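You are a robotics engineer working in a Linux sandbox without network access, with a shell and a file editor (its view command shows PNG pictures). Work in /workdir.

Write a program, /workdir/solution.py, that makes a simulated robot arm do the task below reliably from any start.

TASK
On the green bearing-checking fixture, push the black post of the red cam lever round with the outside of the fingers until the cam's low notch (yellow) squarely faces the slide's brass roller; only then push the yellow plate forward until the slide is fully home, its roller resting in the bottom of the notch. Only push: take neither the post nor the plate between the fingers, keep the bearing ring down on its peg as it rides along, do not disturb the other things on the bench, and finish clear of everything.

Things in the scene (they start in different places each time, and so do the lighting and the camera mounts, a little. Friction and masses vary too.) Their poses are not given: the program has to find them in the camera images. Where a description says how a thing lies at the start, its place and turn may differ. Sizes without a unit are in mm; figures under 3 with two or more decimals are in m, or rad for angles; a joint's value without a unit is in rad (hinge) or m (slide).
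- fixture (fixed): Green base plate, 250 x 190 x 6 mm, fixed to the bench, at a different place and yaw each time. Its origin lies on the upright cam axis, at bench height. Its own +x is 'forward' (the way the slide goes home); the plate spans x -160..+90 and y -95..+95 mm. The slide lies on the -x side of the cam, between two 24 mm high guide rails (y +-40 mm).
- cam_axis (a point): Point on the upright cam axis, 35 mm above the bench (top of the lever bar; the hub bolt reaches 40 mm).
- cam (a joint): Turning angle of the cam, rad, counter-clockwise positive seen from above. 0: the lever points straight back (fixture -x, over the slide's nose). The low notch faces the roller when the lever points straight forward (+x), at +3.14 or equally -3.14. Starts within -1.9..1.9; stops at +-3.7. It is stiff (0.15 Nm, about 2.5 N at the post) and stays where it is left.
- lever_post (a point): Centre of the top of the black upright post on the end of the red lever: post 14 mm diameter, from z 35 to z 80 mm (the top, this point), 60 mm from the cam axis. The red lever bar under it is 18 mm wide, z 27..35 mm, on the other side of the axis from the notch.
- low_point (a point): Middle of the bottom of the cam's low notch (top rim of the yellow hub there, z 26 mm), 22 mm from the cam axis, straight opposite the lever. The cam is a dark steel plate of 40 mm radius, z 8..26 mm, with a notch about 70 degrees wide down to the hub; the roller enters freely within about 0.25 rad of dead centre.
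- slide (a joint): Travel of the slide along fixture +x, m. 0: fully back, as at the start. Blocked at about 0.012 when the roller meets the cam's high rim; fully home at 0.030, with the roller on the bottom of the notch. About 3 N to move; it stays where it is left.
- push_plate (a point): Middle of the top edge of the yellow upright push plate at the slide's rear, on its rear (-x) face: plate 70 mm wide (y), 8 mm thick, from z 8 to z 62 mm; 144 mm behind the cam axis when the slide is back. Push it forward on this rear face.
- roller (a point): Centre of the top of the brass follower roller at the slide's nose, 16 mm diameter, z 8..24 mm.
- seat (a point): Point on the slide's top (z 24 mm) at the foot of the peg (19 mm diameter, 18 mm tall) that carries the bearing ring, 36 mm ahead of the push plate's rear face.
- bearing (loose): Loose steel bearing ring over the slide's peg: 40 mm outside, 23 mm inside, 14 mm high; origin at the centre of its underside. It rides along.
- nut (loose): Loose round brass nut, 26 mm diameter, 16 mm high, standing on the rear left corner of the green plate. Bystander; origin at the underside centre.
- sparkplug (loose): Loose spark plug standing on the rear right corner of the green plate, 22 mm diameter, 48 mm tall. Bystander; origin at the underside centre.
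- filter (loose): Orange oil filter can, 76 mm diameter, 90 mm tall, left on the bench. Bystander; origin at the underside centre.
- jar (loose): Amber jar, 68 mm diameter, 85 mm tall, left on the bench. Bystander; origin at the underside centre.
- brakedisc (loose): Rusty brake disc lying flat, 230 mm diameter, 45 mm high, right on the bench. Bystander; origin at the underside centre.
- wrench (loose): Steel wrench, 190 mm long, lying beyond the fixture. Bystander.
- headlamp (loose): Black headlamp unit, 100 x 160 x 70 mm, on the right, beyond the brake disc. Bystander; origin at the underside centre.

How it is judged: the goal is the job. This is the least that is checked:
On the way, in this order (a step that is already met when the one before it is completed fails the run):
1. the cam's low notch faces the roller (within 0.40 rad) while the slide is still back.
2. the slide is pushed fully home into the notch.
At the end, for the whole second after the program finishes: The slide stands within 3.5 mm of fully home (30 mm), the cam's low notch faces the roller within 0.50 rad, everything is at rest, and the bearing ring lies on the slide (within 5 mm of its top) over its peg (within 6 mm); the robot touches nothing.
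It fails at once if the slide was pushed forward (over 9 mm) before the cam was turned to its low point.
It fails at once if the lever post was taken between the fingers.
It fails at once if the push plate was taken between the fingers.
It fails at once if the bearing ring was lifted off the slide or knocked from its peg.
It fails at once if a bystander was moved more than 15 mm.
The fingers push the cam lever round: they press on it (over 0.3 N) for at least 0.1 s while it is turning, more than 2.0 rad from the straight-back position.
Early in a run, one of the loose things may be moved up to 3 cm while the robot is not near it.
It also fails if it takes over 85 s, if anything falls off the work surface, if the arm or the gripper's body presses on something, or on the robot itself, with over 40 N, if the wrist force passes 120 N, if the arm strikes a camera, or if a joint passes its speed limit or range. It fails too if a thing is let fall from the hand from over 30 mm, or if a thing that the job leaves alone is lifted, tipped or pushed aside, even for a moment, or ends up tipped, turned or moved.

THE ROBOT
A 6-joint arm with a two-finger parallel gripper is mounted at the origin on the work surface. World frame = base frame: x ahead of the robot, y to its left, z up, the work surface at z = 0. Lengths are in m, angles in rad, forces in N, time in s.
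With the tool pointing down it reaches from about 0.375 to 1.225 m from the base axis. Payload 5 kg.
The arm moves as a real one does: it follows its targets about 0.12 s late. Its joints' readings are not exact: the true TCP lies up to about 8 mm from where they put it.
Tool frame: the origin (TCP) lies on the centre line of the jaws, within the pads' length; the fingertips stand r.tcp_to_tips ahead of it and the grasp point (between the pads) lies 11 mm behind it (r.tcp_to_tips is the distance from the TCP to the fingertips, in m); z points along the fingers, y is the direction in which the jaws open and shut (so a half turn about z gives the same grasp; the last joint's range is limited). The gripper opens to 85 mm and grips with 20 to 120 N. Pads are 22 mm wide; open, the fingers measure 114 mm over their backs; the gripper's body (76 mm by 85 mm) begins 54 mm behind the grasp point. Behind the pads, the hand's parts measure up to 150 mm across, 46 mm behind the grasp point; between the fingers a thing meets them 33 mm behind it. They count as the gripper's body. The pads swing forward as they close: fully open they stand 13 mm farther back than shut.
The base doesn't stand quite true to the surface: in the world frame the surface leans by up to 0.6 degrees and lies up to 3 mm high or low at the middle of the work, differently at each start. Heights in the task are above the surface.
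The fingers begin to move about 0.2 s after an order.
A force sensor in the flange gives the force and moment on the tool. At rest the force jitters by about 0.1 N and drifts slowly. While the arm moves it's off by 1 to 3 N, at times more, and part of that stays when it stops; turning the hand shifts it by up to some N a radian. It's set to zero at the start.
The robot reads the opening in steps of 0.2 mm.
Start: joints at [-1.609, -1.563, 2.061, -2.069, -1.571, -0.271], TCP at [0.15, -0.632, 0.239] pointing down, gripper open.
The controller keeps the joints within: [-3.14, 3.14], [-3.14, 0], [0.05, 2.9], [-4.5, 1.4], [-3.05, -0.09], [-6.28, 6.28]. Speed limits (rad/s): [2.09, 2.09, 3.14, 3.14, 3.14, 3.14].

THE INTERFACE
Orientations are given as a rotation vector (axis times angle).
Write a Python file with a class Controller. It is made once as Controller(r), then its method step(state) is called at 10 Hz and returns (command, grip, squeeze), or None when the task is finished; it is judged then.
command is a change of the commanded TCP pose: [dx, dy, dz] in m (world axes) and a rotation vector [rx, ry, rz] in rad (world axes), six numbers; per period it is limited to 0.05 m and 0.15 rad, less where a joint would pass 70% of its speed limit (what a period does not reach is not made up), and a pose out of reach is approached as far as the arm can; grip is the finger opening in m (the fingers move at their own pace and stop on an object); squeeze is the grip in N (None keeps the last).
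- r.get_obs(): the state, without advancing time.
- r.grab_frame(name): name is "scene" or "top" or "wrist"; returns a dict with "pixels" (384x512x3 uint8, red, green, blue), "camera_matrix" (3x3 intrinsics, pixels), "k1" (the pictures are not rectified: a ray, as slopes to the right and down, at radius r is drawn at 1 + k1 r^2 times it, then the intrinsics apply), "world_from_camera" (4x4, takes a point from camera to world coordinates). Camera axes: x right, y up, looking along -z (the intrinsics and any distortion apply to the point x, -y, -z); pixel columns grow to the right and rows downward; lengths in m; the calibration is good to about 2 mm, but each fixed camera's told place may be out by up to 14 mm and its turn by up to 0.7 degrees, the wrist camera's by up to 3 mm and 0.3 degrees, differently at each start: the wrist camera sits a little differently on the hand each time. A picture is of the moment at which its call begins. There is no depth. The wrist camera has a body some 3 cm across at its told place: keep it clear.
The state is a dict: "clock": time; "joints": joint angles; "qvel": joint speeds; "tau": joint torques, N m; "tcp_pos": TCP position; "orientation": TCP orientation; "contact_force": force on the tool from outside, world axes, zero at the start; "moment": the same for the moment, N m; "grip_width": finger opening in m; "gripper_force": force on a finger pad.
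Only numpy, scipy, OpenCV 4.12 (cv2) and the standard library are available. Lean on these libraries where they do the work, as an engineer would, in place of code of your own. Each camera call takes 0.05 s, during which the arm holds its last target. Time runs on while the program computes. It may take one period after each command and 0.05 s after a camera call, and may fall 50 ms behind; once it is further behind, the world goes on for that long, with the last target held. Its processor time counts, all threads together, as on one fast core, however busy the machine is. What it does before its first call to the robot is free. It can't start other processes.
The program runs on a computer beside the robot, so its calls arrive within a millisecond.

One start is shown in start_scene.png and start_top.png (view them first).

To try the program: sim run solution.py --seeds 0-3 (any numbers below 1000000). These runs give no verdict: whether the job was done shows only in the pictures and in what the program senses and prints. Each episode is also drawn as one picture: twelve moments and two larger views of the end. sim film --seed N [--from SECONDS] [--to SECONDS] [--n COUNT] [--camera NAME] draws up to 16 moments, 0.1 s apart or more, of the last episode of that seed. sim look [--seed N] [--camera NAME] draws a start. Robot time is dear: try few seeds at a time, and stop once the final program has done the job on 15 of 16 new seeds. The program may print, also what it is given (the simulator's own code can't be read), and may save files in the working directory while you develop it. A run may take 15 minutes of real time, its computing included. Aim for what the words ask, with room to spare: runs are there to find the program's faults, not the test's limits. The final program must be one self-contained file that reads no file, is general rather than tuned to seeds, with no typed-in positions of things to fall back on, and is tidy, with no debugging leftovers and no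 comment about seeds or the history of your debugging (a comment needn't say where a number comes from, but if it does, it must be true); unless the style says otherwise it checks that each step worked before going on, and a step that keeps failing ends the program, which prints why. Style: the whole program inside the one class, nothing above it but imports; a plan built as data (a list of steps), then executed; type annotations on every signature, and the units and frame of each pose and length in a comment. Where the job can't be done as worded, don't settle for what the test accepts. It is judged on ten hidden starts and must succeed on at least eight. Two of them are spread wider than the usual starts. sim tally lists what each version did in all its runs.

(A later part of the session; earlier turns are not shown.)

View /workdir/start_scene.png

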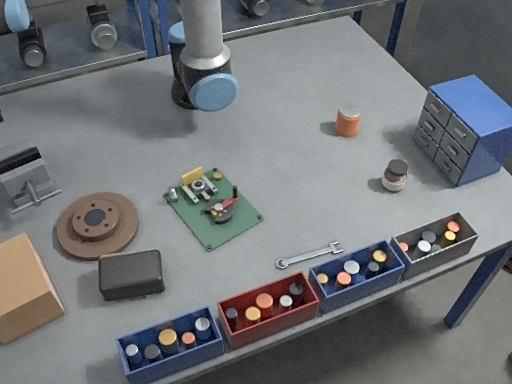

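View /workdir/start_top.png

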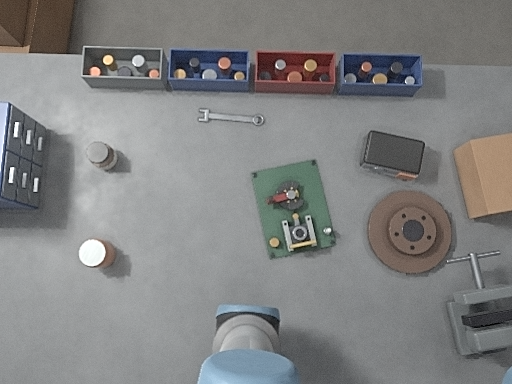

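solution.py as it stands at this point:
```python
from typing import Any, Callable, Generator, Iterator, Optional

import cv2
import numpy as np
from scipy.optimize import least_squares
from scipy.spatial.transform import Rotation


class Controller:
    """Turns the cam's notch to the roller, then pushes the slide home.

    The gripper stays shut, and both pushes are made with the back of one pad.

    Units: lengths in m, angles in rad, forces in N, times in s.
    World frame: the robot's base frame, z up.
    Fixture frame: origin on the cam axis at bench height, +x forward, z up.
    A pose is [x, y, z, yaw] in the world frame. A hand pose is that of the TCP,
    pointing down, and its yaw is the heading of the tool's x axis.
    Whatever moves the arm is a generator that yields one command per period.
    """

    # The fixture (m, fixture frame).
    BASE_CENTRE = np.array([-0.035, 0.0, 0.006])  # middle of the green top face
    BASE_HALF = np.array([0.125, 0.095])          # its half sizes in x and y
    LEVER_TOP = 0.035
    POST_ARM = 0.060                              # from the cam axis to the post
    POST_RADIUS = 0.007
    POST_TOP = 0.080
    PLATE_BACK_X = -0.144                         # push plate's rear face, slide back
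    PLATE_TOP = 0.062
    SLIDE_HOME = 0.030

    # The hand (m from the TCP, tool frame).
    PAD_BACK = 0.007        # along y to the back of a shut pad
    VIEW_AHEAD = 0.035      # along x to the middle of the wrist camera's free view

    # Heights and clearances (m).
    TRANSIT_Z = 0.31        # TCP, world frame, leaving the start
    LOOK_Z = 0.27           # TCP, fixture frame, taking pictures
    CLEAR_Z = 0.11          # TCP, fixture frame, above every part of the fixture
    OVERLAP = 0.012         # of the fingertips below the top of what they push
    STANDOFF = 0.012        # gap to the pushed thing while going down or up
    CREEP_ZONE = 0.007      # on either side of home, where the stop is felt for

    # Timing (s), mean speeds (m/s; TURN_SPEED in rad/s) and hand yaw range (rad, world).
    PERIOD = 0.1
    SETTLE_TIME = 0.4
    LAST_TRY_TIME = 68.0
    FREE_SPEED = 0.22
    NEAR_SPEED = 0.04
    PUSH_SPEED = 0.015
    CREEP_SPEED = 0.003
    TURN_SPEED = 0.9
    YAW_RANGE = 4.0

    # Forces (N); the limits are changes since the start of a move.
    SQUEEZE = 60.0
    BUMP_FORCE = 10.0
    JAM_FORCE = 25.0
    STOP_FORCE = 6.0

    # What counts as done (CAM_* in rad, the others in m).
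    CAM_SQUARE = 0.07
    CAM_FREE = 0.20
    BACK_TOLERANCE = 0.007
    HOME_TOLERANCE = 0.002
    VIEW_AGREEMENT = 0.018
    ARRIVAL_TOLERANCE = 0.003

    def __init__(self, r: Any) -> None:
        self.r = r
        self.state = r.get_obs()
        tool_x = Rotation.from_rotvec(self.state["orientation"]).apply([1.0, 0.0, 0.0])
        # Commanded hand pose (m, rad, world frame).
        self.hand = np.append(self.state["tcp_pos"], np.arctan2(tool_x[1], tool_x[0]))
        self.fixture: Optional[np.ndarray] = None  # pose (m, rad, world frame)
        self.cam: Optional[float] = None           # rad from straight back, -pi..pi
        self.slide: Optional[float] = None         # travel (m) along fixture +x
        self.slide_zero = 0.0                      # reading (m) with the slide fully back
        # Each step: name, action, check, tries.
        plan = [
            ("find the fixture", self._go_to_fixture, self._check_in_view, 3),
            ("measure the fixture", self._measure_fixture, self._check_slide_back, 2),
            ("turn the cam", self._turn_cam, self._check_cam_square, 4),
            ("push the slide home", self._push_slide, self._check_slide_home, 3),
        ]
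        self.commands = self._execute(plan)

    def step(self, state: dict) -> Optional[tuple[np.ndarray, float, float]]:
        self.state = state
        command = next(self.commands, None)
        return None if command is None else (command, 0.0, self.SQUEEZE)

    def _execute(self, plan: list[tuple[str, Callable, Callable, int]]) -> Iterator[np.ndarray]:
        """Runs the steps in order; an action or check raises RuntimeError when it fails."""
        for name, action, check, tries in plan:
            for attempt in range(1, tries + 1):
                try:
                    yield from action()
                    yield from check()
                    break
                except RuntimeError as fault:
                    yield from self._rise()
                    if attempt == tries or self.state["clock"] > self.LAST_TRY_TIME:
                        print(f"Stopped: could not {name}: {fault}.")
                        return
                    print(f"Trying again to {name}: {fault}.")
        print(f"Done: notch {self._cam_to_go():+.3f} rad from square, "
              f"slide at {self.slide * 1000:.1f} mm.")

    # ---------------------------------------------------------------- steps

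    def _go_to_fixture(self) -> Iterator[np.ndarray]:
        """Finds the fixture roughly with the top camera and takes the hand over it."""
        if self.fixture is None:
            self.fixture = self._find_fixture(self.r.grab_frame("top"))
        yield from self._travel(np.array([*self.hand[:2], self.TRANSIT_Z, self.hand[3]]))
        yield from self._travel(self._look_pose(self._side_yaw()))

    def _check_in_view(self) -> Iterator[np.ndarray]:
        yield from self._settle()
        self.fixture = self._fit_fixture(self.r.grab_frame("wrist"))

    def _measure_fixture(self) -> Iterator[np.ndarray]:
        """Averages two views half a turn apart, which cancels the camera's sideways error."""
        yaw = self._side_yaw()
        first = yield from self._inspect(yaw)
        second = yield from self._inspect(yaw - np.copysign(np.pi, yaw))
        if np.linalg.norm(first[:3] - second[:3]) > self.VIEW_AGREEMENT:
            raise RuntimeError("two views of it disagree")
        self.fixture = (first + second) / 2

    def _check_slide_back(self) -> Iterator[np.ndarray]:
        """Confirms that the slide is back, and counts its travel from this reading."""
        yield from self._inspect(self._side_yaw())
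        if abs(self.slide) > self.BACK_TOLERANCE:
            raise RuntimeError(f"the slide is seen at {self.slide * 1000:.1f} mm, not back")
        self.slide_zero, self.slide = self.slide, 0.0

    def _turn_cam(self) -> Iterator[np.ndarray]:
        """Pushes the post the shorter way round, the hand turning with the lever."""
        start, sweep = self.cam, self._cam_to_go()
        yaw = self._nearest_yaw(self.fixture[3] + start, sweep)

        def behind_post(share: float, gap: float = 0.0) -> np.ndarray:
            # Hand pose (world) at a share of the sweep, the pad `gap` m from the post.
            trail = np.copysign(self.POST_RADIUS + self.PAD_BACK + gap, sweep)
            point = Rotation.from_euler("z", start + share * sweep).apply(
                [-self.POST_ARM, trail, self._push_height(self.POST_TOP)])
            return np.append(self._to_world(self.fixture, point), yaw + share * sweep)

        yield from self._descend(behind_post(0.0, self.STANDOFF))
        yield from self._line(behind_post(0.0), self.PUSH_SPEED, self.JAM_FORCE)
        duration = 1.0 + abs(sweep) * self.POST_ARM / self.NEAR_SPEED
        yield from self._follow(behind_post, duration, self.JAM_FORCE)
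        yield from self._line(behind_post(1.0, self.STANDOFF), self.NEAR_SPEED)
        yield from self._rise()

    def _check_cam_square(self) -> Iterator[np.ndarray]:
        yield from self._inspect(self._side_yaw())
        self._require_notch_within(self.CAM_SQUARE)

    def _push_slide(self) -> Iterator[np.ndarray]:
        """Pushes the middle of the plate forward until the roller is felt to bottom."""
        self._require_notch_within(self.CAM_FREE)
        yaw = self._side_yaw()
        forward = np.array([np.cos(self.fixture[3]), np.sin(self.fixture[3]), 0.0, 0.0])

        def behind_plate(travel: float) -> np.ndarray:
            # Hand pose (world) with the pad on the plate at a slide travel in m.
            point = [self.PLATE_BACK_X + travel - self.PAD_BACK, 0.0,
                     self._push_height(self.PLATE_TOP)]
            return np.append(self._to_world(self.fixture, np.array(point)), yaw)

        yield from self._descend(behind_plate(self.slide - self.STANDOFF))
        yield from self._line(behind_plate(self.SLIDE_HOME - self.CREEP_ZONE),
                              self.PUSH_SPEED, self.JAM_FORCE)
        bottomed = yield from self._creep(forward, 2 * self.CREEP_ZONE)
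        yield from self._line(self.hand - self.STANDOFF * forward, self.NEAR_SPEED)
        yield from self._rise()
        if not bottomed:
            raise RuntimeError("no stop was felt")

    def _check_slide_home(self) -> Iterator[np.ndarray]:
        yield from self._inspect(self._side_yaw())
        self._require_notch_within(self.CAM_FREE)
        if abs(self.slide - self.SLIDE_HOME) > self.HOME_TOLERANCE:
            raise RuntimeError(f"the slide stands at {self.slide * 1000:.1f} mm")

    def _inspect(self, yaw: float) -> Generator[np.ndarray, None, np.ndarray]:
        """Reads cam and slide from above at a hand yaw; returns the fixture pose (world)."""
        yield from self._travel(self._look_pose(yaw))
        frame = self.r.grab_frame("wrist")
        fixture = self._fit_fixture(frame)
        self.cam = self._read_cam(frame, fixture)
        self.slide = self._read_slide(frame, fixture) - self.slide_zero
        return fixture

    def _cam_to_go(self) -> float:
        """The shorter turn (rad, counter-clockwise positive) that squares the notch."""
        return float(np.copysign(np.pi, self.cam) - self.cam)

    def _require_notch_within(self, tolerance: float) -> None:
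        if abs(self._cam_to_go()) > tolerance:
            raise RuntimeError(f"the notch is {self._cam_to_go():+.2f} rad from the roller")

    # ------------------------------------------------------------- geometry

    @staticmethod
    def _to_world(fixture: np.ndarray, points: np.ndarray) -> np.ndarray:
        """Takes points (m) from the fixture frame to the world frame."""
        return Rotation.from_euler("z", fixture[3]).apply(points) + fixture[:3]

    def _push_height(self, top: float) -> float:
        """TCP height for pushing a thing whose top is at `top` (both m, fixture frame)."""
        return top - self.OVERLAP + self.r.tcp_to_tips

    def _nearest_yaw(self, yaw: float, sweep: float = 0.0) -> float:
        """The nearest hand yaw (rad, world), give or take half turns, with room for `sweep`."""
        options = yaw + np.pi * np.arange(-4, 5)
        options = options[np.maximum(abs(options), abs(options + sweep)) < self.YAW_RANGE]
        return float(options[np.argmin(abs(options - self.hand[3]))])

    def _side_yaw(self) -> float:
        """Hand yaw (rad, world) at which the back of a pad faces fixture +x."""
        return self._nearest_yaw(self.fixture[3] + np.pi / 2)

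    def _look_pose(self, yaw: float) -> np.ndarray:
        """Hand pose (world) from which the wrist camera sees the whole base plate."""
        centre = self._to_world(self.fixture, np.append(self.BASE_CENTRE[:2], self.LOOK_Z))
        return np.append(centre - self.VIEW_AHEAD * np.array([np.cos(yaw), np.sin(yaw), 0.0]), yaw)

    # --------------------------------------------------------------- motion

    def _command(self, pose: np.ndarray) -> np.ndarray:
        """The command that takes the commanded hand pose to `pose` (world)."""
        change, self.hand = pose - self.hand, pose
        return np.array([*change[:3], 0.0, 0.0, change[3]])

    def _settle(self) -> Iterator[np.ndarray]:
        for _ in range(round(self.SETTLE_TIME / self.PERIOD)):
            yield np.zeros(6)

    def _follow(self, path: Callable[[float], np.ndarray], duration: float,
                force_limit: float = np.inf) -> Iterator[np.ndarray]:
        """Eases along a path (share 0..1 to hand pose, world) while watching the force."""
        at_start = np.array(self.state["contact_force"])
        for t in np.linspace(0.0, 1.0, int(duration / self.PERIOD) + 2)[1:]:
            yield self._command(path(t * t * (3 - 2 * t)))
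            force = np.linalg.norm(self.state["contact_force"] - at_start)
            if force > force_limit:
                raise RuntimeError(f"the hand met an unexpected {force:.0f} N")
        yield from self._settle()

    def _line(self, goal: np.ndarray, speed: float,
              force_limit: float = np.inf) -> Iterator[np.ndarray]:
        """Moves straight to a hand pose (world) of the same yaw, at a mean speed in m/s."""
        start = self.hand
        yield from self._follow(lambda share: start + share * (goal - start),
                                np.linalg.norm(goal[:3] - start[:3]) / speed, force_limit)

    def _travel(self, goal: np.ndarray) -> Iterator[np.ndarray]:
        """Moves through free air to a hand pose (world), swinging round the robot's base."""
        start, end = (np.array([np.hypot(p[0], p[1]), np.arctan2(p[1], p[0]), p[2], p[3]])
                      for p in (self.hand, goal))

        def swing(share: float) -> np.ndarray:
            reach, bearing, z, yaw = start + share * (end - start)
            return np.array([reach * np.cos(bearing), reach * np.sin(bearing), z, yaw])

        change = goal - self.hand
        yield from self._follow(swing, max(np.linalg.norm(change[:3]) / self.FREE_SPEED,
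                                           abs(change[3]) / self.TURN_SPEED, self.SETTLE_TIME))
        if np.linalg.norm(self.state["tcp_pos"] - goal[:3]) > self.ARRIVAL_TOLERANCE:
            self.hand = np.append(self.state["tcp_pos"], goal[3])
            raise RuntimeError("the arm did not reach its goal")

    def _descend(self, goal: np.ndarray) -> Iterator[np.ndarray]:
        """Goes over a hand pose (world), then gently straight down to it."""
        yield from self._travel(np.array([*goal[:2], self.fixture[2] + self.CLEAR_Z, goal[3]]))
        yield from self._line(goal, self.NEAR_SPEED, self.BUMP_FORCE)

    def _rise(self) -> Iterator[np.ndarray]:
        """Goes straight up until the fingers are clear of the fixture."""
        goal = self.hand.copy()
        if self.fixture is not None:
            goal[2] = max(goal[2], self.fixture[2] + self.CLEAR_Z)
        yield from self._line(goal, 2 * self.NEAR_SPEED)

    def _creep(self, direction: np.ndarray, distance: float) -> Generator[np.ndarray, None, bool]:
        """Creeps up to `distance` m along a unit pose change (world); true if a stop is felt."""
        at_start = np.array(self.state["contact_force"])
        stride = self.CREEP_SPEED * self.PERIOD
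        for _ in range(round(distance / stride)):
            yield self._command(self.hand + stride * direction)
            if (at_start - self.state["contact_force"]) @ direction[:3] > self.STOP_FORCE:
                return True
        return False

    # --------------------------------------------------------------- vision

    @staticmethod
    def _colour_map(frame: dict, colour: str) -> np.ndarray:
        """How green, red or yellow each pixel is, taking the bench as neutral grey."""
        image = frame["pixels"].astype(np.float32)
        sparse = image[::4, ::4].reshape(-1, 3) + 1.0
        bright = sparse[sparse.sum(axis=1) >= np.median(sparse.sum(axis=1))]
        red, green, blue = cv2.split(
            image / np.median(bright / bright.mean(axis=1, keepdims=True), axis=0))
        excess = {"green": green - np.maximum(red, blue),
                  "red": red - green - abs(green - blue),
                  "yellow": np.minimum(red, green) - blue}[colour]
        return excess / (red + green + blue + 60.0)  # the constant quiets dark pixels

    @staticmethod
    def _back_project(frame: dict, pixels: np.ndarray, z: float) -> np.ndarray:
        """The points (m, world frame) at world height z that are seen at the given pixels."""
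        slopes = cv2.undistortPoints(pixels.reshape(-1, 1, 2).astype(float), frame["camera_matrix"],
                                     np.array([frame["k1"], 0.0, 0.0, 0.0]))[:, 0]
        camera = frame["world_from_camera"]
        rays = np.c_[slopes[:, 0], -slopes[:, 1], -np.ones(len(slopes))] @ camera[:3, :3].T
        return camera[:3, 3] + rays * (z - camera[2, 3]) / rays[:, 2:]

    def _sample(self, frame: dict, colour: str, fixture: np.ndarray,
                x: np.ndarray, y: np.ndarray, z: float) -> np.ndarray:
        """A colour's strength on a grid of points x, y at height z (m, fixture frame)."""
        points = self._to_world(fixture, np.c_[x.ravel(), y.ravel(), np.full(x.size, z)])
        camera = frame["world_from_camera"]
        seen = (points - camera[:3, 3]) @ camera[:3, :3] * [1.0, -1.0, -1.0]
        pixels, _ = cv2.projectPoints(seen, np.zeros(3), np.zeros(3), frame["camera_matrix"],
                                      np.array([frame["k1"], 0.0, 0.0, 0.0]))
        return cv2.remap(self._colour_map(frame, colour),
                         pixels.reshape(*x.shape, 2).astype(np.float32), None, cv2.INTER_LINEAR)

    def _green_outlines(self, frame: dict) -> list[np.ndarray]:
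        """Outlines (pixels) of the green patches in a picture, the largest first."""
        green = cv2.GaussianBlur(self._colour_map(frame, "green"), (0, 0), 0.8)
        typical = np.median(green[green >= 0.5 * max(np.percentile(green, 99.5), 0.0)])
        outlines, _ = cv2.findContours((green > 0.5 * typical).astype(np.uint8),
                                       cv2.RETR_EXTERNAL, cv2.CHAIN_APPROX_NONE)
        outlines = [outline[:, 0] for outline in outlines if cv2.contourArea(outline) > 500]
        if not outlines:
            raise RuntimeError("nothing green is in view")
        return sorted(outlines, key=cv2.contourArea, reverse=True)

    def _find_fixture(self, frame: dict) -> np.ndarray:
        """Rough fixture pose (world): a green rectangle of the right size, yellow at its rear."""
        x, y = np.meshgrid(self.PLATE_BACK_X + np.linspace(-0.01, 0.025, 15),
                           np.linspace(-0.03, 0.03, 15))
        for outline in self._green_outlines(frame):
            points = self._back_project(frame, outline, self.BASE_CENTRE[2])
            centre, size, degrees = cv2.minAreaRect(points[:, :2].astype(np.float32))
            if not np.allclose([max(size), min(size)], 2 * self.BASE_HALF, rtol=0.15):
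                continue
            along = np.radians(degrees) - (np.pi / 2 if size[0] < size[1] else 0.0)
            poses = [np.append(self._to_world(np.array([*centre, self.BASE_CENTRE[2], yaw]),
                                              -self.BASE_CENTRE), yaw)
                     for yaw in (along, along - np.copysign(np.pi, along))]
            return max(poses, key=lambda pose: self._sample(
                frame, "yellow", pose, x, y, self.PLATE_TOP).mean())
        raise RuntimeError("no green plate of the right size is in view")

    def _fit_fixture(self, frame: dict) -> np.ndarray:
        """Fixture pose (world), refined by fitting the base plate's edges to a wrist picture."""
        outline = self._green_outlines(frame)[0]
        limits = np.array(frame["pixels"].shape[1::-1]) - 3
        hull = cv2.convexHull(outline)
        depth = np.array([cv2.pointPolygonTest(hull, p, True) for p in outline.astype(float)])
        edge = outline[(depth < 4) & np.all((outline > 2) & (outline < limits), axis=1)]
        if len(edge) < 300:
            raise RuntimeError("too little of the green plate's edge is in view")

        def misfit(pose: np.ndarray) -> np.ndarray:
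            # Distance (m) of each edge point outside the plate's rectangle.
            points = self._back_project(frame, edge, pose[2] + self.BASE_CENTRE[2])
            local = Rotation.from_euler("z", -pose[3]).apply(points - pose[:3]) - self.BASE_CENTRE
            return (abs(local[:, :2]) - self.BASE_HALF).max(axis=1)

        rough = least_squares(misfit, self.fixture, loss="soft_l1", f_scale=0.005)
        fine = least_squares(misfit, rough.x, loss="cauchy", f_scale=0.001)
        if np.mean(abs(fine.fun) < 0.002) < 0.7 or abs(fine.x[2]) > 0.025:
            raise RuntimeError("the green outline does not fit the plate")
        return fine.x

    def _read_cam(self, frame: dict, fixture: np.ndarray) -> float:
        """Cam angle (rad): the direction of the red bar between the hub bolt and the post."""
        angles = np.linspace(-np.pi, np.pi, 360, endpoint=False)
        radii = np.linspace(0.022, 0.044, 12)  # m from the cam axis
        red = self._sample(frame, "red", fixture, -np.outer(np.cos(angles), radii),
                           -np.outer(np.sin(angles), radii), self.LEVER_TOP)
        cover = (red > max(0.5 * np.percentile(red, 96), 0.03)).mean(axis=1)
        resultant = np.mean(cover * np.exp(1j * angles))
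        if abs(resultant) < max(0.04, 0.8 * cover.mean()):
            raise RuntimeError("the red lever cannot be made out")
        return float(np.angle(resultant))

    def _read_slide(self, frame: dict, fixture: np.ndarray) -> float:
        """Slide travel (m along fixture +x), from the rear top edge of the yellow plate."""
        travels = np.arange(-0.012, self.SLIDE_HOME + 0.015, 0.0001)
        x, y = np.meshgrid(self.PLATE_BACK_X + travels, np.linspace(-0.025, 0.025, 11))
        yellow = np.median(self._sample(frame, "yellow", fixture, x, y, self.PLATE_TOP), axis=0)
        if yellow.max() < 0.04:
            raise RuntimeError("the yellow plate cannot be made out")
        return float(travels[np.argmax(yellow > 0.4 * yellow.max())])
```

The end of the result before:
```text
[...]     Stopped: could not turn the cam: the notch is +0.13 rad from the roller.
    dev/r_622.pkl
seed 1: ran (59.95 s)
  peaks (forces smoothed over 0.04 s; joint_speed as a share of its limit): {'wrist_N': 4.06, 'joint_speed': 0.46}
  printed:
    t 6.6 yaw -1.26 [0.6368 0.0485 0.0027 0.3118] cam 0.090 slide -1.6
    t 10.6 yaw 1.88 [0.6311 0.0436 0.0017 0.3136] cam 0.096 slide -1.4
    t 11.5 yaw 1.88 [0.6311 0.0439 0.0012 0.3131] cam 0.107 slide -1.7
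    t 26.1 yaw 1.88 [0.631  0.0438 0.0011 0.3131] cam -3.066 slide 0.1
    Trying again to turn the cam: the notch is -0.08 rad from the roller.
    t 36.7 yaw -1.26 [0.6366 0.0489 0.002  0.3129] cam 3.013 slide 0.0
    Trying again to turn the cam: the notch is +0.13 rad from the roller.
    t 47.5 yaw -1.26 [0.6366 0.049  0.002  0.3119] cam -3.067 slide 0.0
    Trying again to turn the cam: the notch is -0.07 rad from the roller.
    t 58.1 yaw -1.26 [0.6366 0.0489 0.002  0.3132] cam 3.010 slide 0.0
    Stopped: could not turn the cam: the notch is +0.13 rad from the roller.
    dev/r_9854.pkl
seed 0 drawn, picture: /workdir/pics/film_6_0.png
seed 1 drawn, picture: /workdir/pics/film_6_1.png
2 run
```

```bash
cd /workdir; sim film --seed 1 --from 14 --to 22 --n 6 --camera wrist; python3 - <<'E'
import pickle,numpy as np,cv2
np.set_printoptions(precision=1,suppress=True,linewidth=200)
fr,log,fx=pickle.load(open('dev/r_622.pkl','rb'))
for st,h in log:
    if 13.5<st['clock']<19.6:
        c,s=np.cos(h[3]),np.sin(h[3]);M=np.array([[c,s,0],[-s,c,0],[0,0,1]])
        print(round(st['clock'],1),M@(st['tcp_pos']-fx[:3])*1e3,M@st['contact_force'],st['gripper_force'],st['grip_width'])
a=cv2.resize(fr[2][1]['pixels'][210:384,200:400,::-1],None,fx=4,fy=4,interpolation=cv2.INTER_CUBIC)
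b=cv2.resize(cv2.imread('pics/look_9.png')[210:384,50:250],None,fx=4,fy=4,interpolation=cv2.INTER_CUBIC)
cv2.imwrite('pics/m.png',(255*(np.hstack([a,b])/255)**.5).astype('uint8'))
E
```

View /workdir/pics/m.png

View /workdir/pics/film_6_1.png

```text
picture: /workdir/pics/part_0_1.png
13.6 [-60.  26.  76.] [-12.4   1.5   0.3] 0.0 0.0
13.7 [-60.  26.  76.] [-12.3   1.5   0.3] 0.0 0.0
13.8 [-60.   25.9  76. ] [-12.4   1.7   0.4] 0.0 0.0
13.8 [-60.   25.4  76. ] [-12.3   1.7   0.4] 0.0 0.0
13.9 [-60.   24.1  76. ] [-12.5   2.2   0.4] 0.0 0.0
14.1 [-60.   22.3  76. ] [-12.    2.    0.1] 0.0 0.0
14.2 [-60.   20.3  75.9] [-13.    4.7   1.5] 1.4185068011283875 -0.0
14.2 [-60.1  18.2  75.9] [-14.3   4.2   1.5] 1.4104944840073586 -0.0
14.3 [-60.1  16.3  75.9] [-14.5   4.    1.3] 1.3650069013237953 -0.0
14.4 [-60.1  14.9  75.9] [-14.6   4.    1.2] 1.310470663011074 -0.0
14.6 [-60.1  14.3  75.9] [-14.5   3.9   1.3] 1.2741132080554962 -0.0
14.7 [-60.1  14.2  75.9] [-14.6   3.9   1.2] 1.2638257071375847 -0.0
14.8 [-60.1  14.2  75.9] [-14.7   4.    1.3] 1.2619450315833092 -0.0
14.8 [-60.1  14.4  75.9] [-14.7   3.9   1.3] 1.2611107528209686 -0.0
14.9 [-59.9  15.   75.9] [-14.6   4.3   1.1] 1.2656205520033836 -0.0
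15.1 [-59.7  15.8  75.9] [-14.8   4.5   1.6] 1.2780534848570824 -0.0
15.2 [-59.5  16.6  75.9] [-14.7   5.5   1.2] 1.2940031290054321 -0.0
15.2 [-59.3  17.4  75.9] [-14.1   5.1   1.3] 1.3118038326501846 -0.0
15.3 [-59.   18.1  75.9] [-14.4   5.2   0.8] 1.3291659951210022 -0.0
15.4 [-58.8  18.8  75.9] [-13.2   5.6   1.6] 1.3460443541407585 -0.0
15.6 [-58.6  19.4  75.9] [-14.1   6.2   0.8] 1.3621053099632263 -0.0
15.7 [-58.3  20.   75.9] [-13.5   5.7   0.9] 1.3778609409928322 -0.0
15.8 [-58.1  20.4  75.9] [-12.1   6.1   1.2] 1.3956613093614578 -0.0
15.8 [-57.9  20.9  75.9] [-11.    7.2   1.4] 1.4123359322547913 -0.0
15.9 [-57.7  21.3  75.9] [-10.    7.5   1.3] 1.427573785185814 -0.0
16.1 [-57.5  21.6  75.9] [-10.4   8.    1.6] 1.4379112422466278 -0.0
16.1 [-57.4  21.9  75.9] [-9.1  7.8  1.1] 1.4497311785817146 -0.0
16.2 [-57.3  22.2  75.9] [-9.2  8.5  1.8] 1.4561077952384949 -0.0
16.4 [-57.2  22.3  75.8] [-8.8  9.3  1.5] 1.457013264298439 -0.0
16.4 [-57.1  22.5  75.8] [-8.3 10.4  1.4] 1.4513500034809113 -0.0
16.6 [-57.   22.6  75.8] [-7.3 10.2  1. ] 1.449357122182846 -0.0
16.6 [-57.   22.6  75.8] [-7.3 10.2  1.3] 1.450221911072731 -0.0
16.8 [-57.   22.6  75.8] [-6.6 10.7  1.3] 1.4442859590053558 -0.0
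16.9 [-57.   22.5  75.8] [-7.1 10.8  1.4] 1.4379855617880821 -0.0
16.9 [-57.1  22.4  75.8] [-6.9 11.6  0.6] 1.4327582716941833 -0.0
17.1 [-57.2  22.2  75.8] [-6.7 11.4  1.4] 1.4256943389773369 -0.0
17.1 [-57.2  22.   75.8] [-5.1 11.5  1.5] 1.4174655452370644 -0.0
17.2 [-57.3  21.7  75.8] [-5.3 12.1  1.1] 1.4089247211813927 -0.0
17.4 [-57.5  21.4  75.8] [-5.3 12.1  0.2] 1.399158239364624 -0.0
17.4 [-57.6  21.   75.8] [-4.7 12.5  0. ] 1.3878217712044716 -0.0
17.6 [-57.8  20.5  75.8] [-4.3 11.4 -0.2] 1.3773033767938614 -0.0
17.6 [-58.   20.1  75.8] [-4.5 11.7  0.2] 1.366025134921074 -0.0
17.8 [-58.2  19.5  75.8] [-4.2 12.2  0.7] 1.354241743683815 -0.0
17.9 [-58.4  19.   75.9] [-4.3 11.5  0.4] 1.3409395515918732 -0.0
17.9 [-58.6  18.3  75.9] [-3.7 11.3  1.5] 1.3271578028798103 -0.0
18.1 [-58.9  17.6  75.9] [-4.  12.1  1.1] 1.3125360757112503 -0.0
18.1 [-59.1  16.9  75.9] [-3.8 12.2  0.5] 1.297169253230095 -0.0
18.2 [-59.3  16.1  75.9] [-3.7 12.7  0.5] 1.2813682481646538 -0.0
18.4 [-59.6  15.2  75.9] [-4.6 12.1  0.9] 1.26459751278162 -0.0
18.4 [-59.7  14.5  75.9] [-4.2 12.1  1. ] 1.2474216520786285 -0.0
18.6 [-59.8  14.2  75.9] [-4.5 11.8  1.1] 1.2347855418920517 -0.0
18.6 [-59.8  14.2  75.9] [-4.5 11.7  0.7] 1.2307624518871307 -0.0
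18.8 [-59.8  14.1  75.9] [-4.5 11.8  0.8] 1.2303123995661736 -0.0
18.9 [-59.8  14.1  75.9] [-4.5 11.9  1. ] 1.2283675745129585 -0.0
18.9 [-59.9  14.7  75.9] [-6.9  8.7 -0.3] 0.0 -0.0
19.1 [-60.   17.5  76. ] [-7.1  8.8 -0.1] 0.0 0.0
19.1 [-60.   22.1  76. ] [-6.9  9.3 -0. ] 0.0 0.0
19.2 [-60.   25.1  76. ] [-6.4  9.  -0. ] 0.0 0.0
19.4 [-60.   25.9  76. ] [-6.7  8.8 -0.5] 0.0 0.0
19.4 [-60.  26.  76.] [-6.6  8.7 -0.2] 0.0 0.0
19.6 [-60.  26.  76.] [-6.7  8.8 -0.5] 0.0 0.0
```

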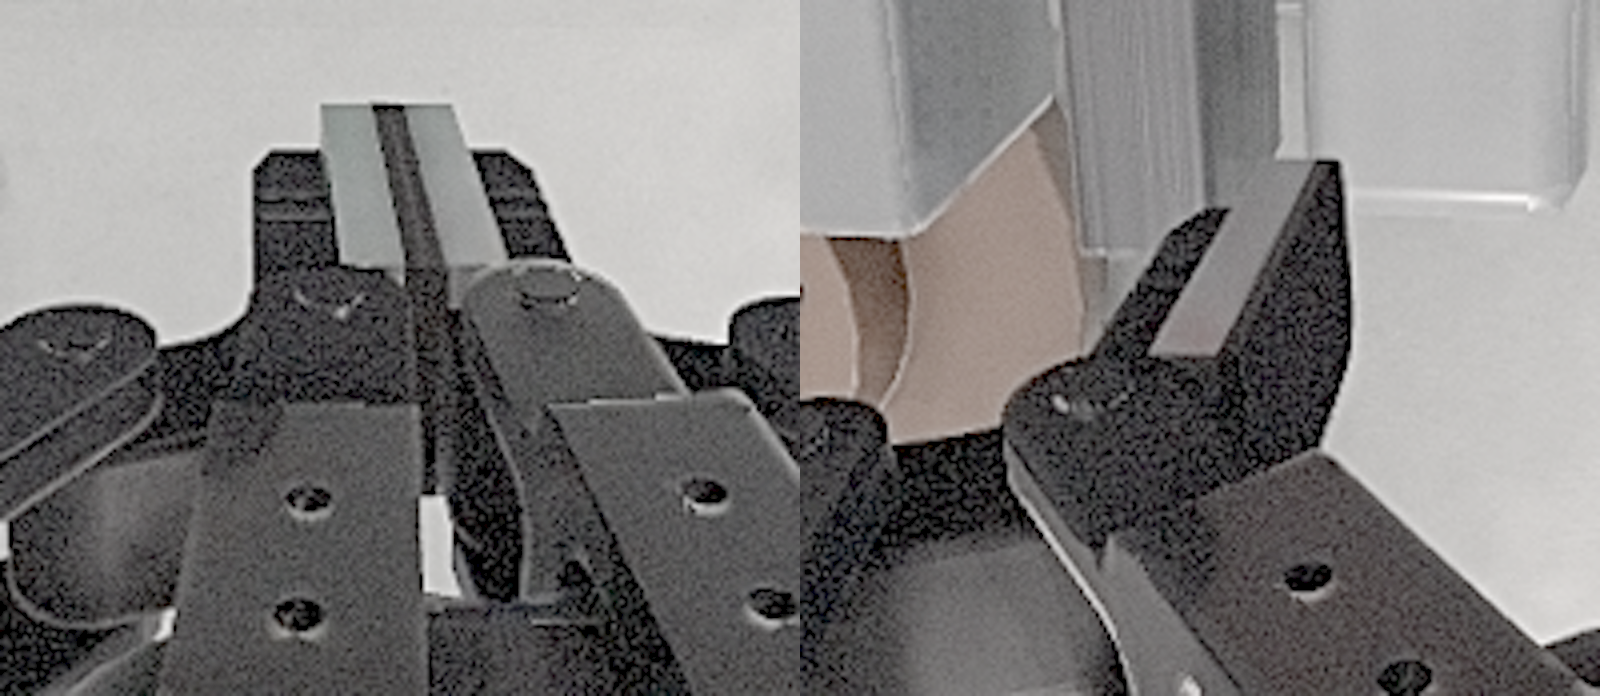

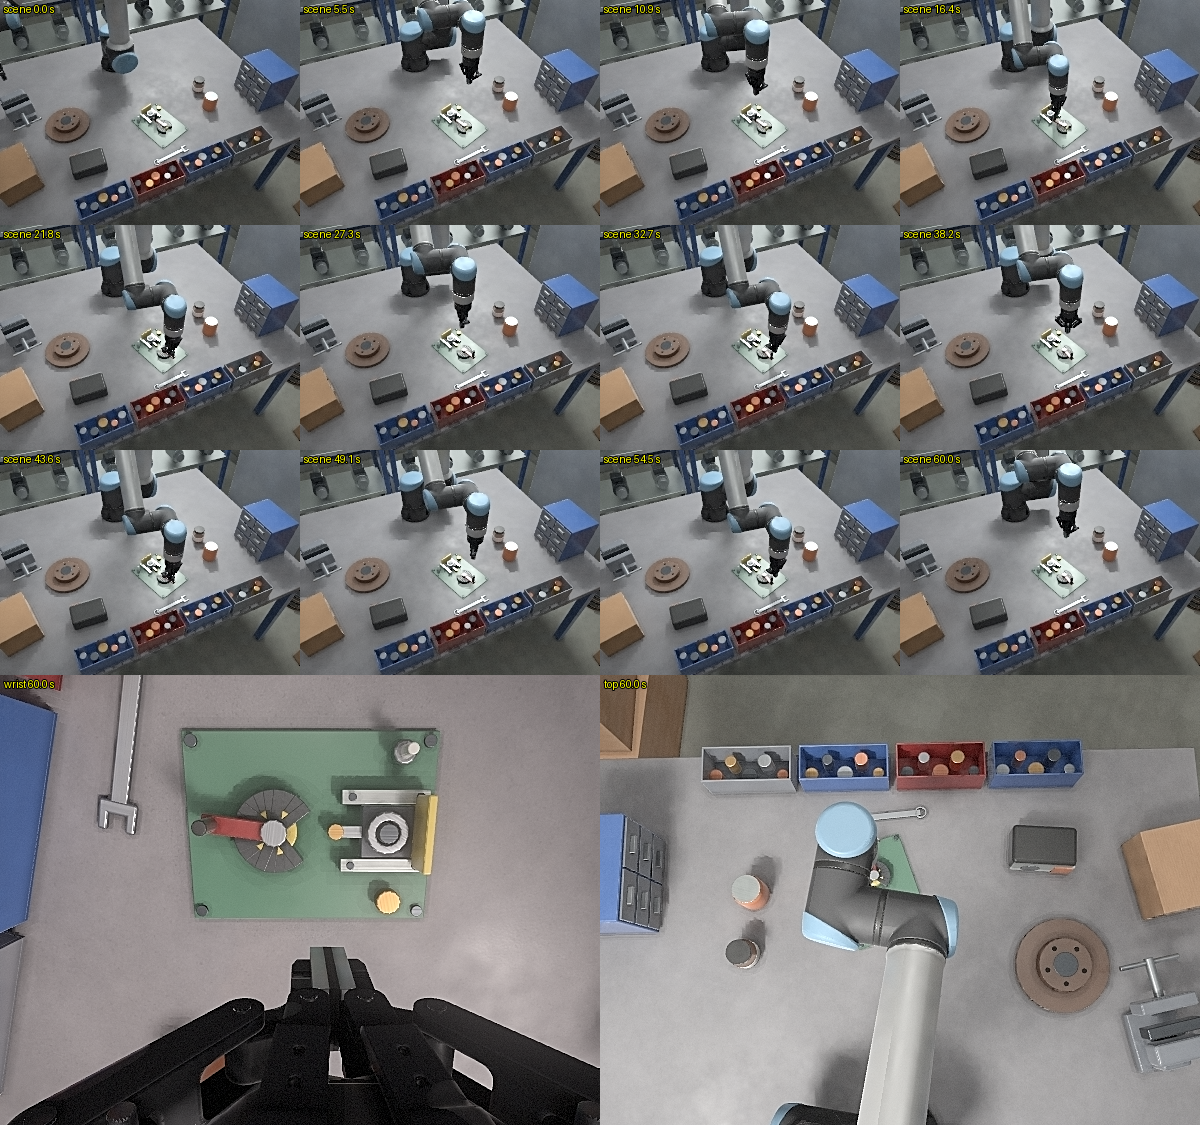

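```bash
cd /workdir; python3 - <<'E'
s=open('solution.py').read()
def rep(a,b):
    global s
    assert s.count(a)==1,a
    s=s.replace(a,b)
rep("    PAD_BACK = 0.007        # along y to the back of a shut pad","    FINGER_BACK = 0.014     # along y to the back of a shut finger")
s=s.replace("PAD_BACK","FINGER_BACK").replace("back of one pad","back of one finger").replace("back of a pad","back of a finger").replace("the pad ","the finger ")
rep("OVERLAP = 0.012","OVERLAP = 0.020")
rep("""        self.slide: Optional""","""        self.cam_trim = 0.0                        # aim correction (rad) after a miss
        self.slide: Optional""")
rep("start, sweep = self.cam, self","start, sweep = self.cam + self.cam_trim, self")
rep("""        yield from self._inspect(self._side_yaw())
        self._require_notch_within(self.CAM_SQUARE)""","""        yield from self._inspect(self._side_yaw())
        if abs(self._cam_to_go()) < self.CAM_FREE:
            self.cam_trim += self._cam_to_go()
        self._require_notch_within(self.CAM_SQUARE)""")
open('solution.py','w').write(s)
E
cat solution.py dev/log.txt > dev/t.py; sim run dev/t.py --seeds 2,7
cat > dev/push.py <<'E'
import pickle,numpy as np,sys
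np.set_printoptions(precision=1,suppress=True,linewidth=200)
for p in sys.argv[1:]:
    fr,log,fx=pickle.load(open(p,'rb'));print(p)
    c,s=np.cos(fx[3]),np.sin(fx[3]);M=np.array([[c,s,0],[-s,c,0],[0,0,1]])
    for st,h in log:
        q=M@(st['tcp_pos']-fx[:3])*1e3
        if q[2]<51: print(round(st['clock'],2),round(q[0]+158,1),round((M@(h[:3]-fx[:3]))[0]*1e3+158,1),M@st['contact_force'],round(st['gripper_force'],1))
E
python3 dev/push.py $(ls -t dev/r_*.pkl|head -2)
```

```text
seed 2: ran (38.45 s)
  peaks (forces smoothed over 0.04 s; joint_speed as a share of its limit): {'wrist_N': 17.09, 'joint_speed': 0.44}
  printed:
    t 6.2 yaw -1.86 [ 0.6425 -0.0904 -0.0014 -0.2908] cam 0.346 slide -2.4
    t 10.2 yaw 1.28 [ 0.6416 -0.0952 -0.0008 -0.2903] cam 0.356 slide -2.3
    t 11.1 yaw 1.28 [ 6.415e-01 -9.560e-02 -4.000e-04 -2.897e-01] cam 0.336 slide -2.2
    t 25.4 yaw 1.28 [ 6.414e-01 -9.560e-02 -3.000e-04 -2.903e-01] cam 3.126 slide 0.2
    t 37.1 yaw 1.28 [ 6.414e-01 -9.560e-02 -2.000e-04 -2.900e-01] cam 3.126 slide 29.4
    Done: notch +0.016 rad from square, slide at 29.4 mm.
    dev/r_242.pkl
seed 7: ran (36.55 s)
  peaks (forces smoothed over 0.04 s; joint_speed as a share of its limit): {'wrist_N': 14.12, 'joint_speed': 0.44}
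  printed:
    t 7.1 yaw -1.76 [ 0.654   0.1516  0.0035 -0.1905] cam -1.876 slide -2.6
    t 11.1 yaw 1.38 [ 0.651   0.1495  0.0041 -0.1924] cam -1.869 slide -2.7
    t 12.0 yaw 1.38 [ 0.651   0.1495  0.0043 -0.1933] cam -1.867 slide -2.5
    t 23.4 yaw 1.38 [ 0.651   0.1495  0.0039 -0.1934] cam 3.141 slide -0.2
    t 35.2 yaw 1.38 [ 0.651   0.1494  0.004  -0.1934] cam -3.141 slide 29.2
    Done: notch -0.001 rad from square, slide at 29.2 mm.
    dev/r_5057.pkl
seed 2 drawn, picture: /workdir/pics/film_8_2.png
seed 7 drawn, picture: /workdir/pics/film_8_7.png
2 run
dev/r_242.pkl
28.5 -11.9 -11.8 [-2.5  1.2  0.4] 0.0
28.6 -11.8 -11.8 [-2.6  1.1  0.4] 0.0
28.7 -11.8 -11.8 [-2.6  0.8  0.6] 0.0
28.8 -11.8 -11.6 [-2.4  1.   0.4] 0.0
28.9 -11.8 -11.1 [-2.6  1.   0.4] 0.0
29.0 -11.6 -10.3 [-2.5  1.   0.4] 0.0
29.1 -11.1 -9.2 [-2.4  0.9  0.3] 0.0
29.2 -10.3 -7.9 [-2.9  0.7  0.6] 0.0
29.3 -9.2 -6.4 [-3.   0.7  0. ] 0.0
29.4 -7.9 -4.6 [-3.1  1.2  0.3] 0.0
29.5 -6.4 -2.8 [-2.8  1.3  0.5] 0.0
29.6 -4.7 -0.8 [-3.1  0.9  0.2] 0.0
29.7 -2.9 1.3 [-3.1  1.4  0.1] 0.0
29.8 -1.0 3.4 [-6.9  0.6  2.8] 1.9
29.9 1.0 5.6 [-6.9  0.6  2.6] 1.7
30.0 3.1 7.8 [-6.5  0.6  3. ] 1.6
30.1 5.3 9.9 [-6.2  1.   2.5] 1.6
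30.2 7.4 12.0 [-6.5  1.6  2.9] 1.6
30.3 9.6 14.0 [-6.2  1.8  2.8] 1.6
30.4 11.7 15.8 [-6.2  1.6  3. ] 1.6
30.5 13.7 17.6 [-6.4  1.6  3. ] 1.6
30.6 15.5 19.1 [-6.1  2.1  2.8] 1.6
30.7 17.3 20.4 [-6.7  1.8  3.1] 1.6
30.8 18.8 21.5 [-6.2  1.9  3.3] 1.6
30.9 20.1 22.3 [-6.1  1.8  3.4] 1.6
31.0 21.2 22.8 [-6.1  2.   3.4] 1.6
31.1 22.1 23.0 [-6.   2.1  3.3] 1.6
31.2 22.6 23.0 [-5.9  2.1  3.1] 1.6
31.3 22.8 23.0 [-6.   2.   3.3] 1.5
31.4 22.9 23.0 [-6.   2.4  3. ] 1.5
31.5 22.9 23.0 [-6.2  2.2  3.2] 1.5
31.6 22.9 23.3 [-5.9  2.2  3.2] 1.5
31.7 22.9 23.6 [-6.2  2.2  3.5] 1.6
31.8 23.1 23.9 [-6.   2.2  3.2] 1.6
31.9 23.4 24.2 [-6.1  2.3  3.3] 1.6
32.0 23.7 24.5 [-6.3  2.2  3.3] 1.6
32.1 24.0 24.8 [-6.4  2.3  3.1] 1.6
32.2 24.3 25.1 [-6.4  2.4  3.2] 1.6
32.3 24.6 25.4 [-6.2  2.5  3.2] 1.6
32.4 24.9 25.7 [-6.2  2.3  3.1] 1.6
32.5 25.2 26.0 [-6.5  2.1  3.2] 1.6
32.6 25.5 26.3 [-6.4  2.2  3.5] 1.6
32.7 25.8 26.6 [-6.6  2.1  3.1] 1.6
32.8 26.1 26.9 [-6.5  2.1  3.2] 1.6
32.9 26.4 27.2 [-6.4  2.2  2.9] 1.6
33.0 26.7 27.5 [-6.1  2.3  3.2] 1.6
33.1 27.0 27.8 [-6.7  2.2  3.1] 1.6
33.2 27.3 28.1 [-6.3  2.2  3.1] 1.6
33.3 27.6 28.4 [-6.2  2.2  3.1] 1.6
33.4 27.9 28.7 [-6.4  2.1  3.2] 1.6
33.5 28.2 29.0 [-6.5  2.2  3.3] 1.6
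33.6 28.5 29.3 [-6.5  2.5  3.3] 1.6
33.7 28.7 29.6 [-10.3   2.1   7.1] 3.5
33.8 28.8 27.7 [-14.4   1.8  11.8] 5.8
33.9 28.7 23.6 [-9.7  1.7  7.6] 3.4
34.0 27.4 19.5 [-2.6  0.8  0.1] 0.0
34.1 23.8 17.6 [-2.2  1.9  0.3] 0.0
34.2 20.1 17.6 [-2.6  1.2  0. ] 0.0
34.3 18.1 17.6 [-2.4  1.3  0.1] 0.0
34.4 17.7 17.6 [-2.4  1.4  0. ] 0.0
34.5 17.6 17.6 [-2.3  1.2 -0.1] 0.0
34.6 17.6 17.6 [-2.3  1.2 -0.2] 0.0
34.7 17.5 17.6 [-2.4  1.2 -0.9] 0.0
dev/r_5057.pkl
26.6 -12.2 -12.2 [-3.9 -2.1  0.4] 0.0
26.7 -12.2 -12.2 [-3.7 -2.3  0.3] 0.0
26.8 -12.2 -12.2 [-3.6 -2.1  0.1] 0.0
26.9 -12.2 -12.0 [-3.6 -2.3  0.3] 0.0
27.0 -12.2 -11.5 [-3.8 -2.3  0.2] 0.0
27.1 -12.0 -10.7 [-3.9 -2.4  0.2] 0.0
27.2 -11.5 -9.6 [-3.9 -2.4  0.3] 0.0
27.3 -10.7 -8.3 [-3.7 -2.4 -0.1] 0.0
27.4 -9.6 -6.7 [-3.9 -2.2  0.1] 0.0
27.5 -8.3 -5.0 [-4.6 -1.9 -0.1] 0.0
27.6 -6.8 -3.1 [-4.5 -2.3  0.1] 0.0
27.7 -5.1 -1.1 [-4.3 -2.3  0.1] 0.0
27.8 -3.2 1.0 [-4.3 -2.3  0.3] 0.0
27.9 -1.2 3.2 [-9.2 -2.5  1.8] 2.6
28.0 0.7 5.4 [-7.6 -2.5  2.7] 1.7
28.1 2.9 7.6 [-7.9 -2.8  3.1] 1.6
28.2 5.1 9.8 [-7.9 -3.   2.8] 1.6
28.3 7.3 11.9 [-7.1 -2.   3.4] 1.6
28.4 9.4 13.9 [-7.9 -3.1  3.3] 1.6
28.5 11.5 15.8 [-7.6 -3.   3.2] 1.6
28.6 13.5 17.5 [-7.7 -2.6  2.5] 1.6
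28.7 15.4 19.1 [-7.7 -3.3  2.4] 1.6
28.8 17.2 20.4 [-7.3 -3.   3. ] 1.6
28.9 18.7 21.5 [-7.5 -3.1  2.8] 1.6
29.0 20.1 22.3 [-7.7 -3.6  2.8] 1.6
29.1 21.2 22.8 [-7.3 -3.   3.1] 1.6
29.2 22.0 23.0 [-7.3 -2.9  2.8] 1.6
29.3 22.6 23.0 [-7.5 -3.2  2.9] 1.6
29.4 22.8 23.0 [-7.2 -3.4  3.1] 1.5
29.5 22.8 23.0 [-7.2 -3.3  3.1] 1.5
29.6 22.8 23.0 [-7.4 -3.4  3.1] 1.6
29.7 22.8 23.3 [-7.3 -3.3  3. ] 1.6
29.8 22.9 23.6 [-7.5 -3.2  2.6] 1.6
29.9 23.1 23.9 [-7.4 -3.2  2.4] 1.6
30.0 23.4 24.2 [-7.2 -3.2  2.9] 1.6
30.1 23.7 24.5 [-7.7 -2.9  2.7] 1.6
30.2 24.0 24.8 [-7.7 -3.2  2.9] 1.6
30.3 24.3 25.1 [-7.5 -3.4  3.2] 1.6
30.4 24.6 25.4 [-7.5 -3.3  2.8] 1.6
30.5 24.9 25.7 [-7.5 -3.2  3. ] 1.6
30.6 25.2 26.0 [-7.6 -3.2  2.9] 1.6
30.7 25.5 26.3 [-7.7 -3.   3. ] 1.6
30.8 25.8 26.6 [-7.7 -3.3  2.9] 1.6
30.9 26.1 26.9 [-7.5 -3.2  2.9] 1.6
31.0 26.4 27.2 [-7.7 -3.6  2.8] 1.6
31.1 26.7 27.5 [-7.3 -3.5  2.6] 1.6
31.2 27.0 27.8 [-7.5 -3.5  3. ] 1.6
31.3 27.3 28.1 [-7.4 -3.3  2.6] 1.5
31.4 27.6 28.4 [-7.4 -3.3  3. ] 1.6
31.5 27.9 28.7 [-7.4 -3.3  2.7] 1.6
31.6 28.2 29.0 [-7.5 -3.6  2.8] 1.6
31.7 28.5 29.3 [-7.6 -3.5  3.1] 1.6
31.8 28.7 29.6 [-9.9 -3.5  4.9] 2.8
31.9 28.9 27.7 [-13.8  -4.2   9. ] 4.9
32.0 28.7 23.6 [-9.6 -3.3  5.1] 2.7
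32.1 27.4 19.5 [-3.9 -2.1  0.4] 0.0
32.2 23.8 17.6 [-3.8 -2.3 -0.2] 0.0
32.3 20.1 17.6 [-4.2 -1.6 -0.2] 0.0
32.4 18.1 17.6 [-3.9 -2.4 -0.1] 0.0
32.5 17.7 17.6 [-3.9 -1.6 -0.1] 0.0
32.6 17.6 17.6 [-3.8 -1.9 -0.2] 0.0
32.7 17.6 17.6 [-3.9 -2.  -0. ] 0.0
32.8 17.5 17.6 [-3.6 -2.2 -0.4] 0.0
```

View /workdir/pics/film_8_7.png

```bash
cd /workdir; mkdir -p dev/top; for s in $(seq 100 159); do f=$(sim look --seed $s --camera top | awk '{print $2}'); mv $f dev/top/$s.png || break; done
cat > dev/tops.py <<'E'
import pickle,glob,sys,numpy as np,cv2
sys.path.insert(0,'.');from solution import Controller as C
np.set_printoptions(precision=3,suppress=True)
f=pickle.load(open('dev/r_622.pkl','rb'))[0][0][1];c=C.__new__(C)
for p in sorted(glob.glob('dev/top/*.png')):
    f['pixels']=cv2.imread(p)[...,::-1];g=cv2.GaussianBlur(c._colour_map(f,'green'),(0,0),.8)
    try:
        x=c._find_fixture(f);print(p,x,np.percentile(g,99.5).round(3),[cv2.contourArea(o) for o in c._green_outlines(f)])
    except RuntimeError as e:print(p,'FAIL',e)
E
python3 dev/tops.py
```

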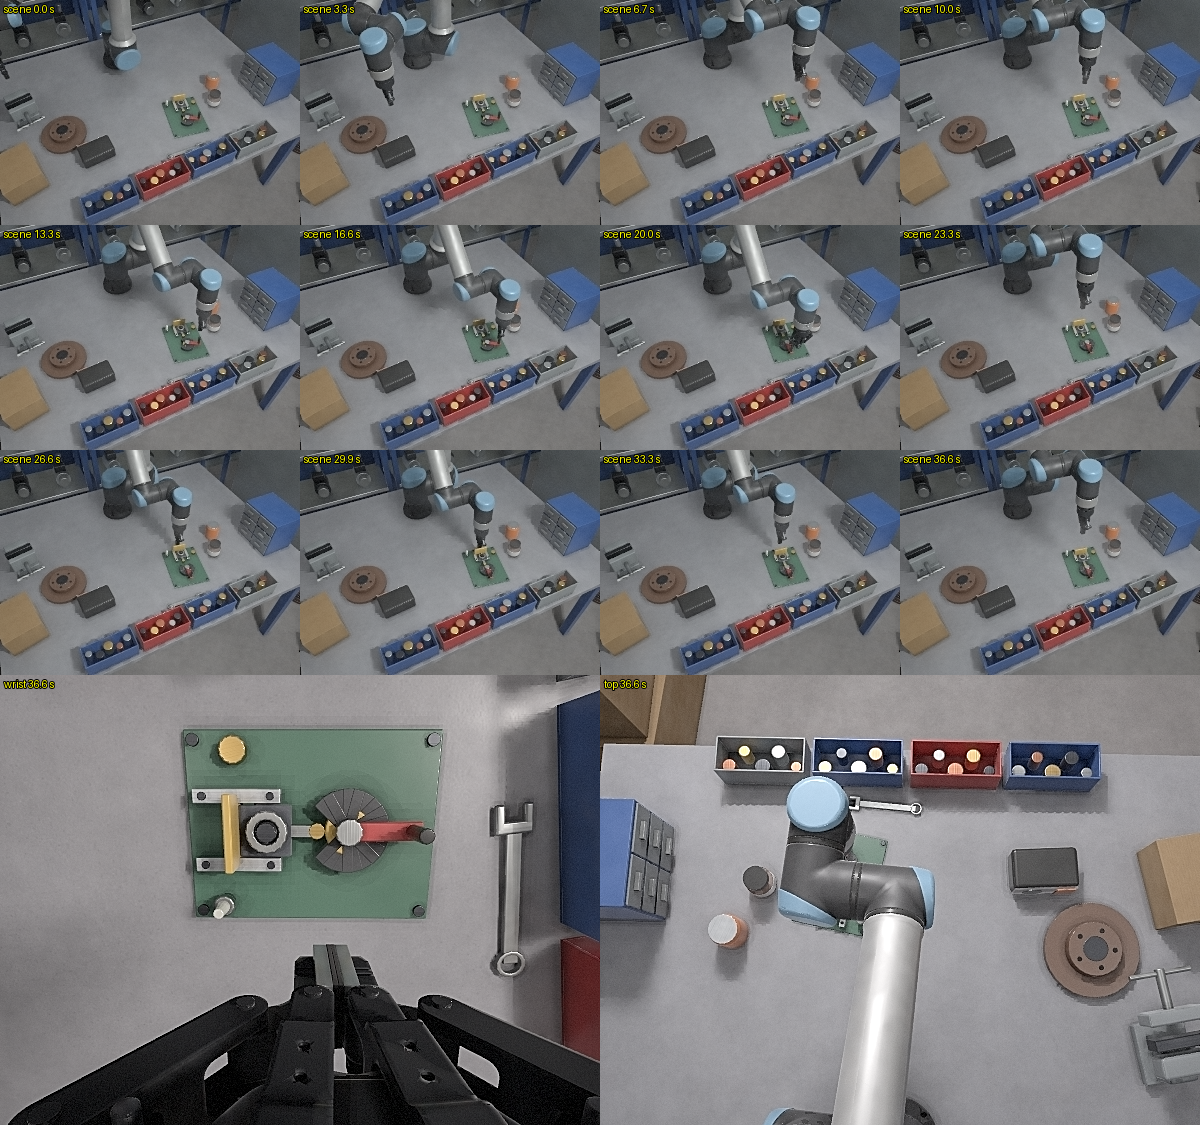

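```text
dev/top/100.png [ 0.635  0.116  0.    -0.312] 0.04 [5371.5]
dev/top/101.png [ 0.657 -0.128  0.     0.039] 0.038 [5597.5]
dev/top/102.png [ 0.578 -0.075  0.    -0.131] 0.032 [5468.5]
dev/top/103.png [ 0.67  -0.043  0.     0.253] 0.044 [5589.0]
dev/top/104.png [ 0.595  0.142  0.    -0.279] 0.046 [5522.0]
dev/top/105.png [ 0.652  0.181  0.    -0.014] 0.026 [5375.5]
dev/top/106.png [ 0.672 -0.056  0.    -0.014] 0.036 [5167.0]
dev/top/107.png [ 0.586 -0.009  0.     0.155] 0.047 [5236.0]
dev/top/108.png [ 0.637 -0.081  0.    -0.143] 0.031 [5400.5]
dev/top/109.png [ 0.652  0.048  0.    -0.152] 0.038 [5442.0]
dev/top/110.png [ 0.635  0.082  0.    -0.012] 0.038 [5366.0]
dev/top/111.png [ 0.6   -0.069  0.     0.111] 0.043 [5483.0]
dev/top/112.png [ 0.658  0.081  0.    -0.365] 0.034 [5383.0]
dev/top/113.png [ 0.602 -0.182  0.     0.069] 0.033 [5388.5]
dev/top/114.png [ 0.617 -0.054  0.     0.111] 0.033 [5690.5]
dev/top/115.png [ 0.624 -0.043  0.     0.231] 0.034 [5459.0]
dev/top/116.png [ 0.686 -0.032  0.     0.331] 0.032 [5566.5]
dev/top/117.png [ 0.619  0.016  0.    -0.103] 0.042 [5423.5]
dev/top/118.png [ 0.671  0.043  0.    -0.184] 0.033 [5302.0]
dev/top/119.png [ 0.6    0.028  0.    -0.256] 0.033 [5639.0]
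dev/top/120.png [ 0.673 -0.09   0.     0.111] 0.035 [5185.0]
dev/top/121.png [ 0.666 -0.151  0.     0.056] 0.037 [5300.0]
dev/top/122.png [ 0.585 -0.108  0.    -0.194] 0.034 [5261.5]
dev/top/123.png [ 0.581 -0.223  0.    -0.238] 0.041 [5266.0]
dev/top/124.png [0.699 0.128 0.    0.171] 0.042 [5471.0]
dev/top/125.png [ 0.636 -0.064  0.    -0.211] 0.03 [5517.5]
dev/top/126.png [0.666 0.124 0.    0.335] 0.031 [5401.0]
dev/top/127.png [ 0.598 -0.129  0.     0.264] 0.031 [5401.0]
dev/top/128.png [ 0.633  0.02   0.    -0.069] 0.033 [5302.0]
dev/top/129.png [ 0.614 -0.082  0.     0.288] 0.04 [5440.0]
dev/top/130.png [ 0.521 -0.176  0.    -0.093] 0.041 [5382.0]
dev/top/131.png [ 0.652 -0.055 -0.    -0.267] 0.041 [5260.5]
dev/top/132.png [0.619 0.013 0.    0.281] 0.042 [5305.0]
dev/top/133.png [ 0.583 -0.013  0.     0.049] 0.04 [5309.0]
dev/top/134.png [ 0.63  -0.088  0.     0.197] 0.043 [5440.0]
dev/top/135.png [ 0.66  -0.167  0.     0.335] 0.035 [5244.0]
dev/top/136.png [ 0.659 -0.215  0.    -0.1  ] 0.034 [5376.5]
dev/top/137.png [ 0.718 -0.103  0.     0.09 ] 0.029 [5278.0]
dev/top/138.png [0.656 0.085 0.    0.31 ] 0.034 [5199.0]
dev/top/139.png [ 0.662  0.058  0.    -0.341] 0.04 [5251.5]
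dev/top/140.png [ 0.592  0.142  0.    -0.198] 0.031 [5594.0]
dev/top/141.png [ 0.548  0.049  0.    -0.239] 0.044 [5621.5]
dev/top/142.png [ 0.663 -0.159  0.     0.316] 0.037 [5538.0]
dev/top/143.png [0.675 0.144 0.    0.112] 0.026 [5532.5]
dev/top/144.png [ 0.558 -0.018  0.    -0.279] 0.035 [5509.0]
dev/top/145.png [ 0.551 -0.099  0.    -0.207] 0.037 [5644.0]
dev/top/146.png [ 0.588 -0.072  0.    -0.126] 0.038 [5491.0]
dev/top/147.png [0.55  0.154 0.    0.037] 0.039 [5451.5]
dev/top/148.png [ 0.55  -0.109  0.     0.135] 0.039 [5354.0]
dev/top/149.png [ 0.577 -0.142  0.     0.133] 0.041 [5534.0]
dev/top/150.png [ 0.535  0.186 -0.    -0.146] 0.035 [5701.5]
dev/top/151.png [ 0.568 -0.16   0.     0.085] 0.037 [5369.5]
dev/top/152.png [ 0.579 -0.094  0.     0.033] 0.024 [5454.5]
dev/top/153.png [ 0.576 -0.105  0.     0.221] 0.028 [5415.0]
dev/top/154.png [ 0.579 -0.027  0.    -0.237] 0.036 [5575.0]
dev/top/155.png [0.638 0.101 0.    0.081] 0.027 [5456.0]
dev/top/156.png [ 0.585 -0.195 -0.    -0.282] 0.034 [5475.5]
dev/top/157.png [ 0.61   0.099  0.    -0.233] 0.045 [5416.0]
dev/top/158.png [0.601 0.035 0.    0.058] 0.037 [5393.5]
dev/top/159.png [ 0.566 -0.056  0.    -0.147] 0.038 [5314.0]
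```

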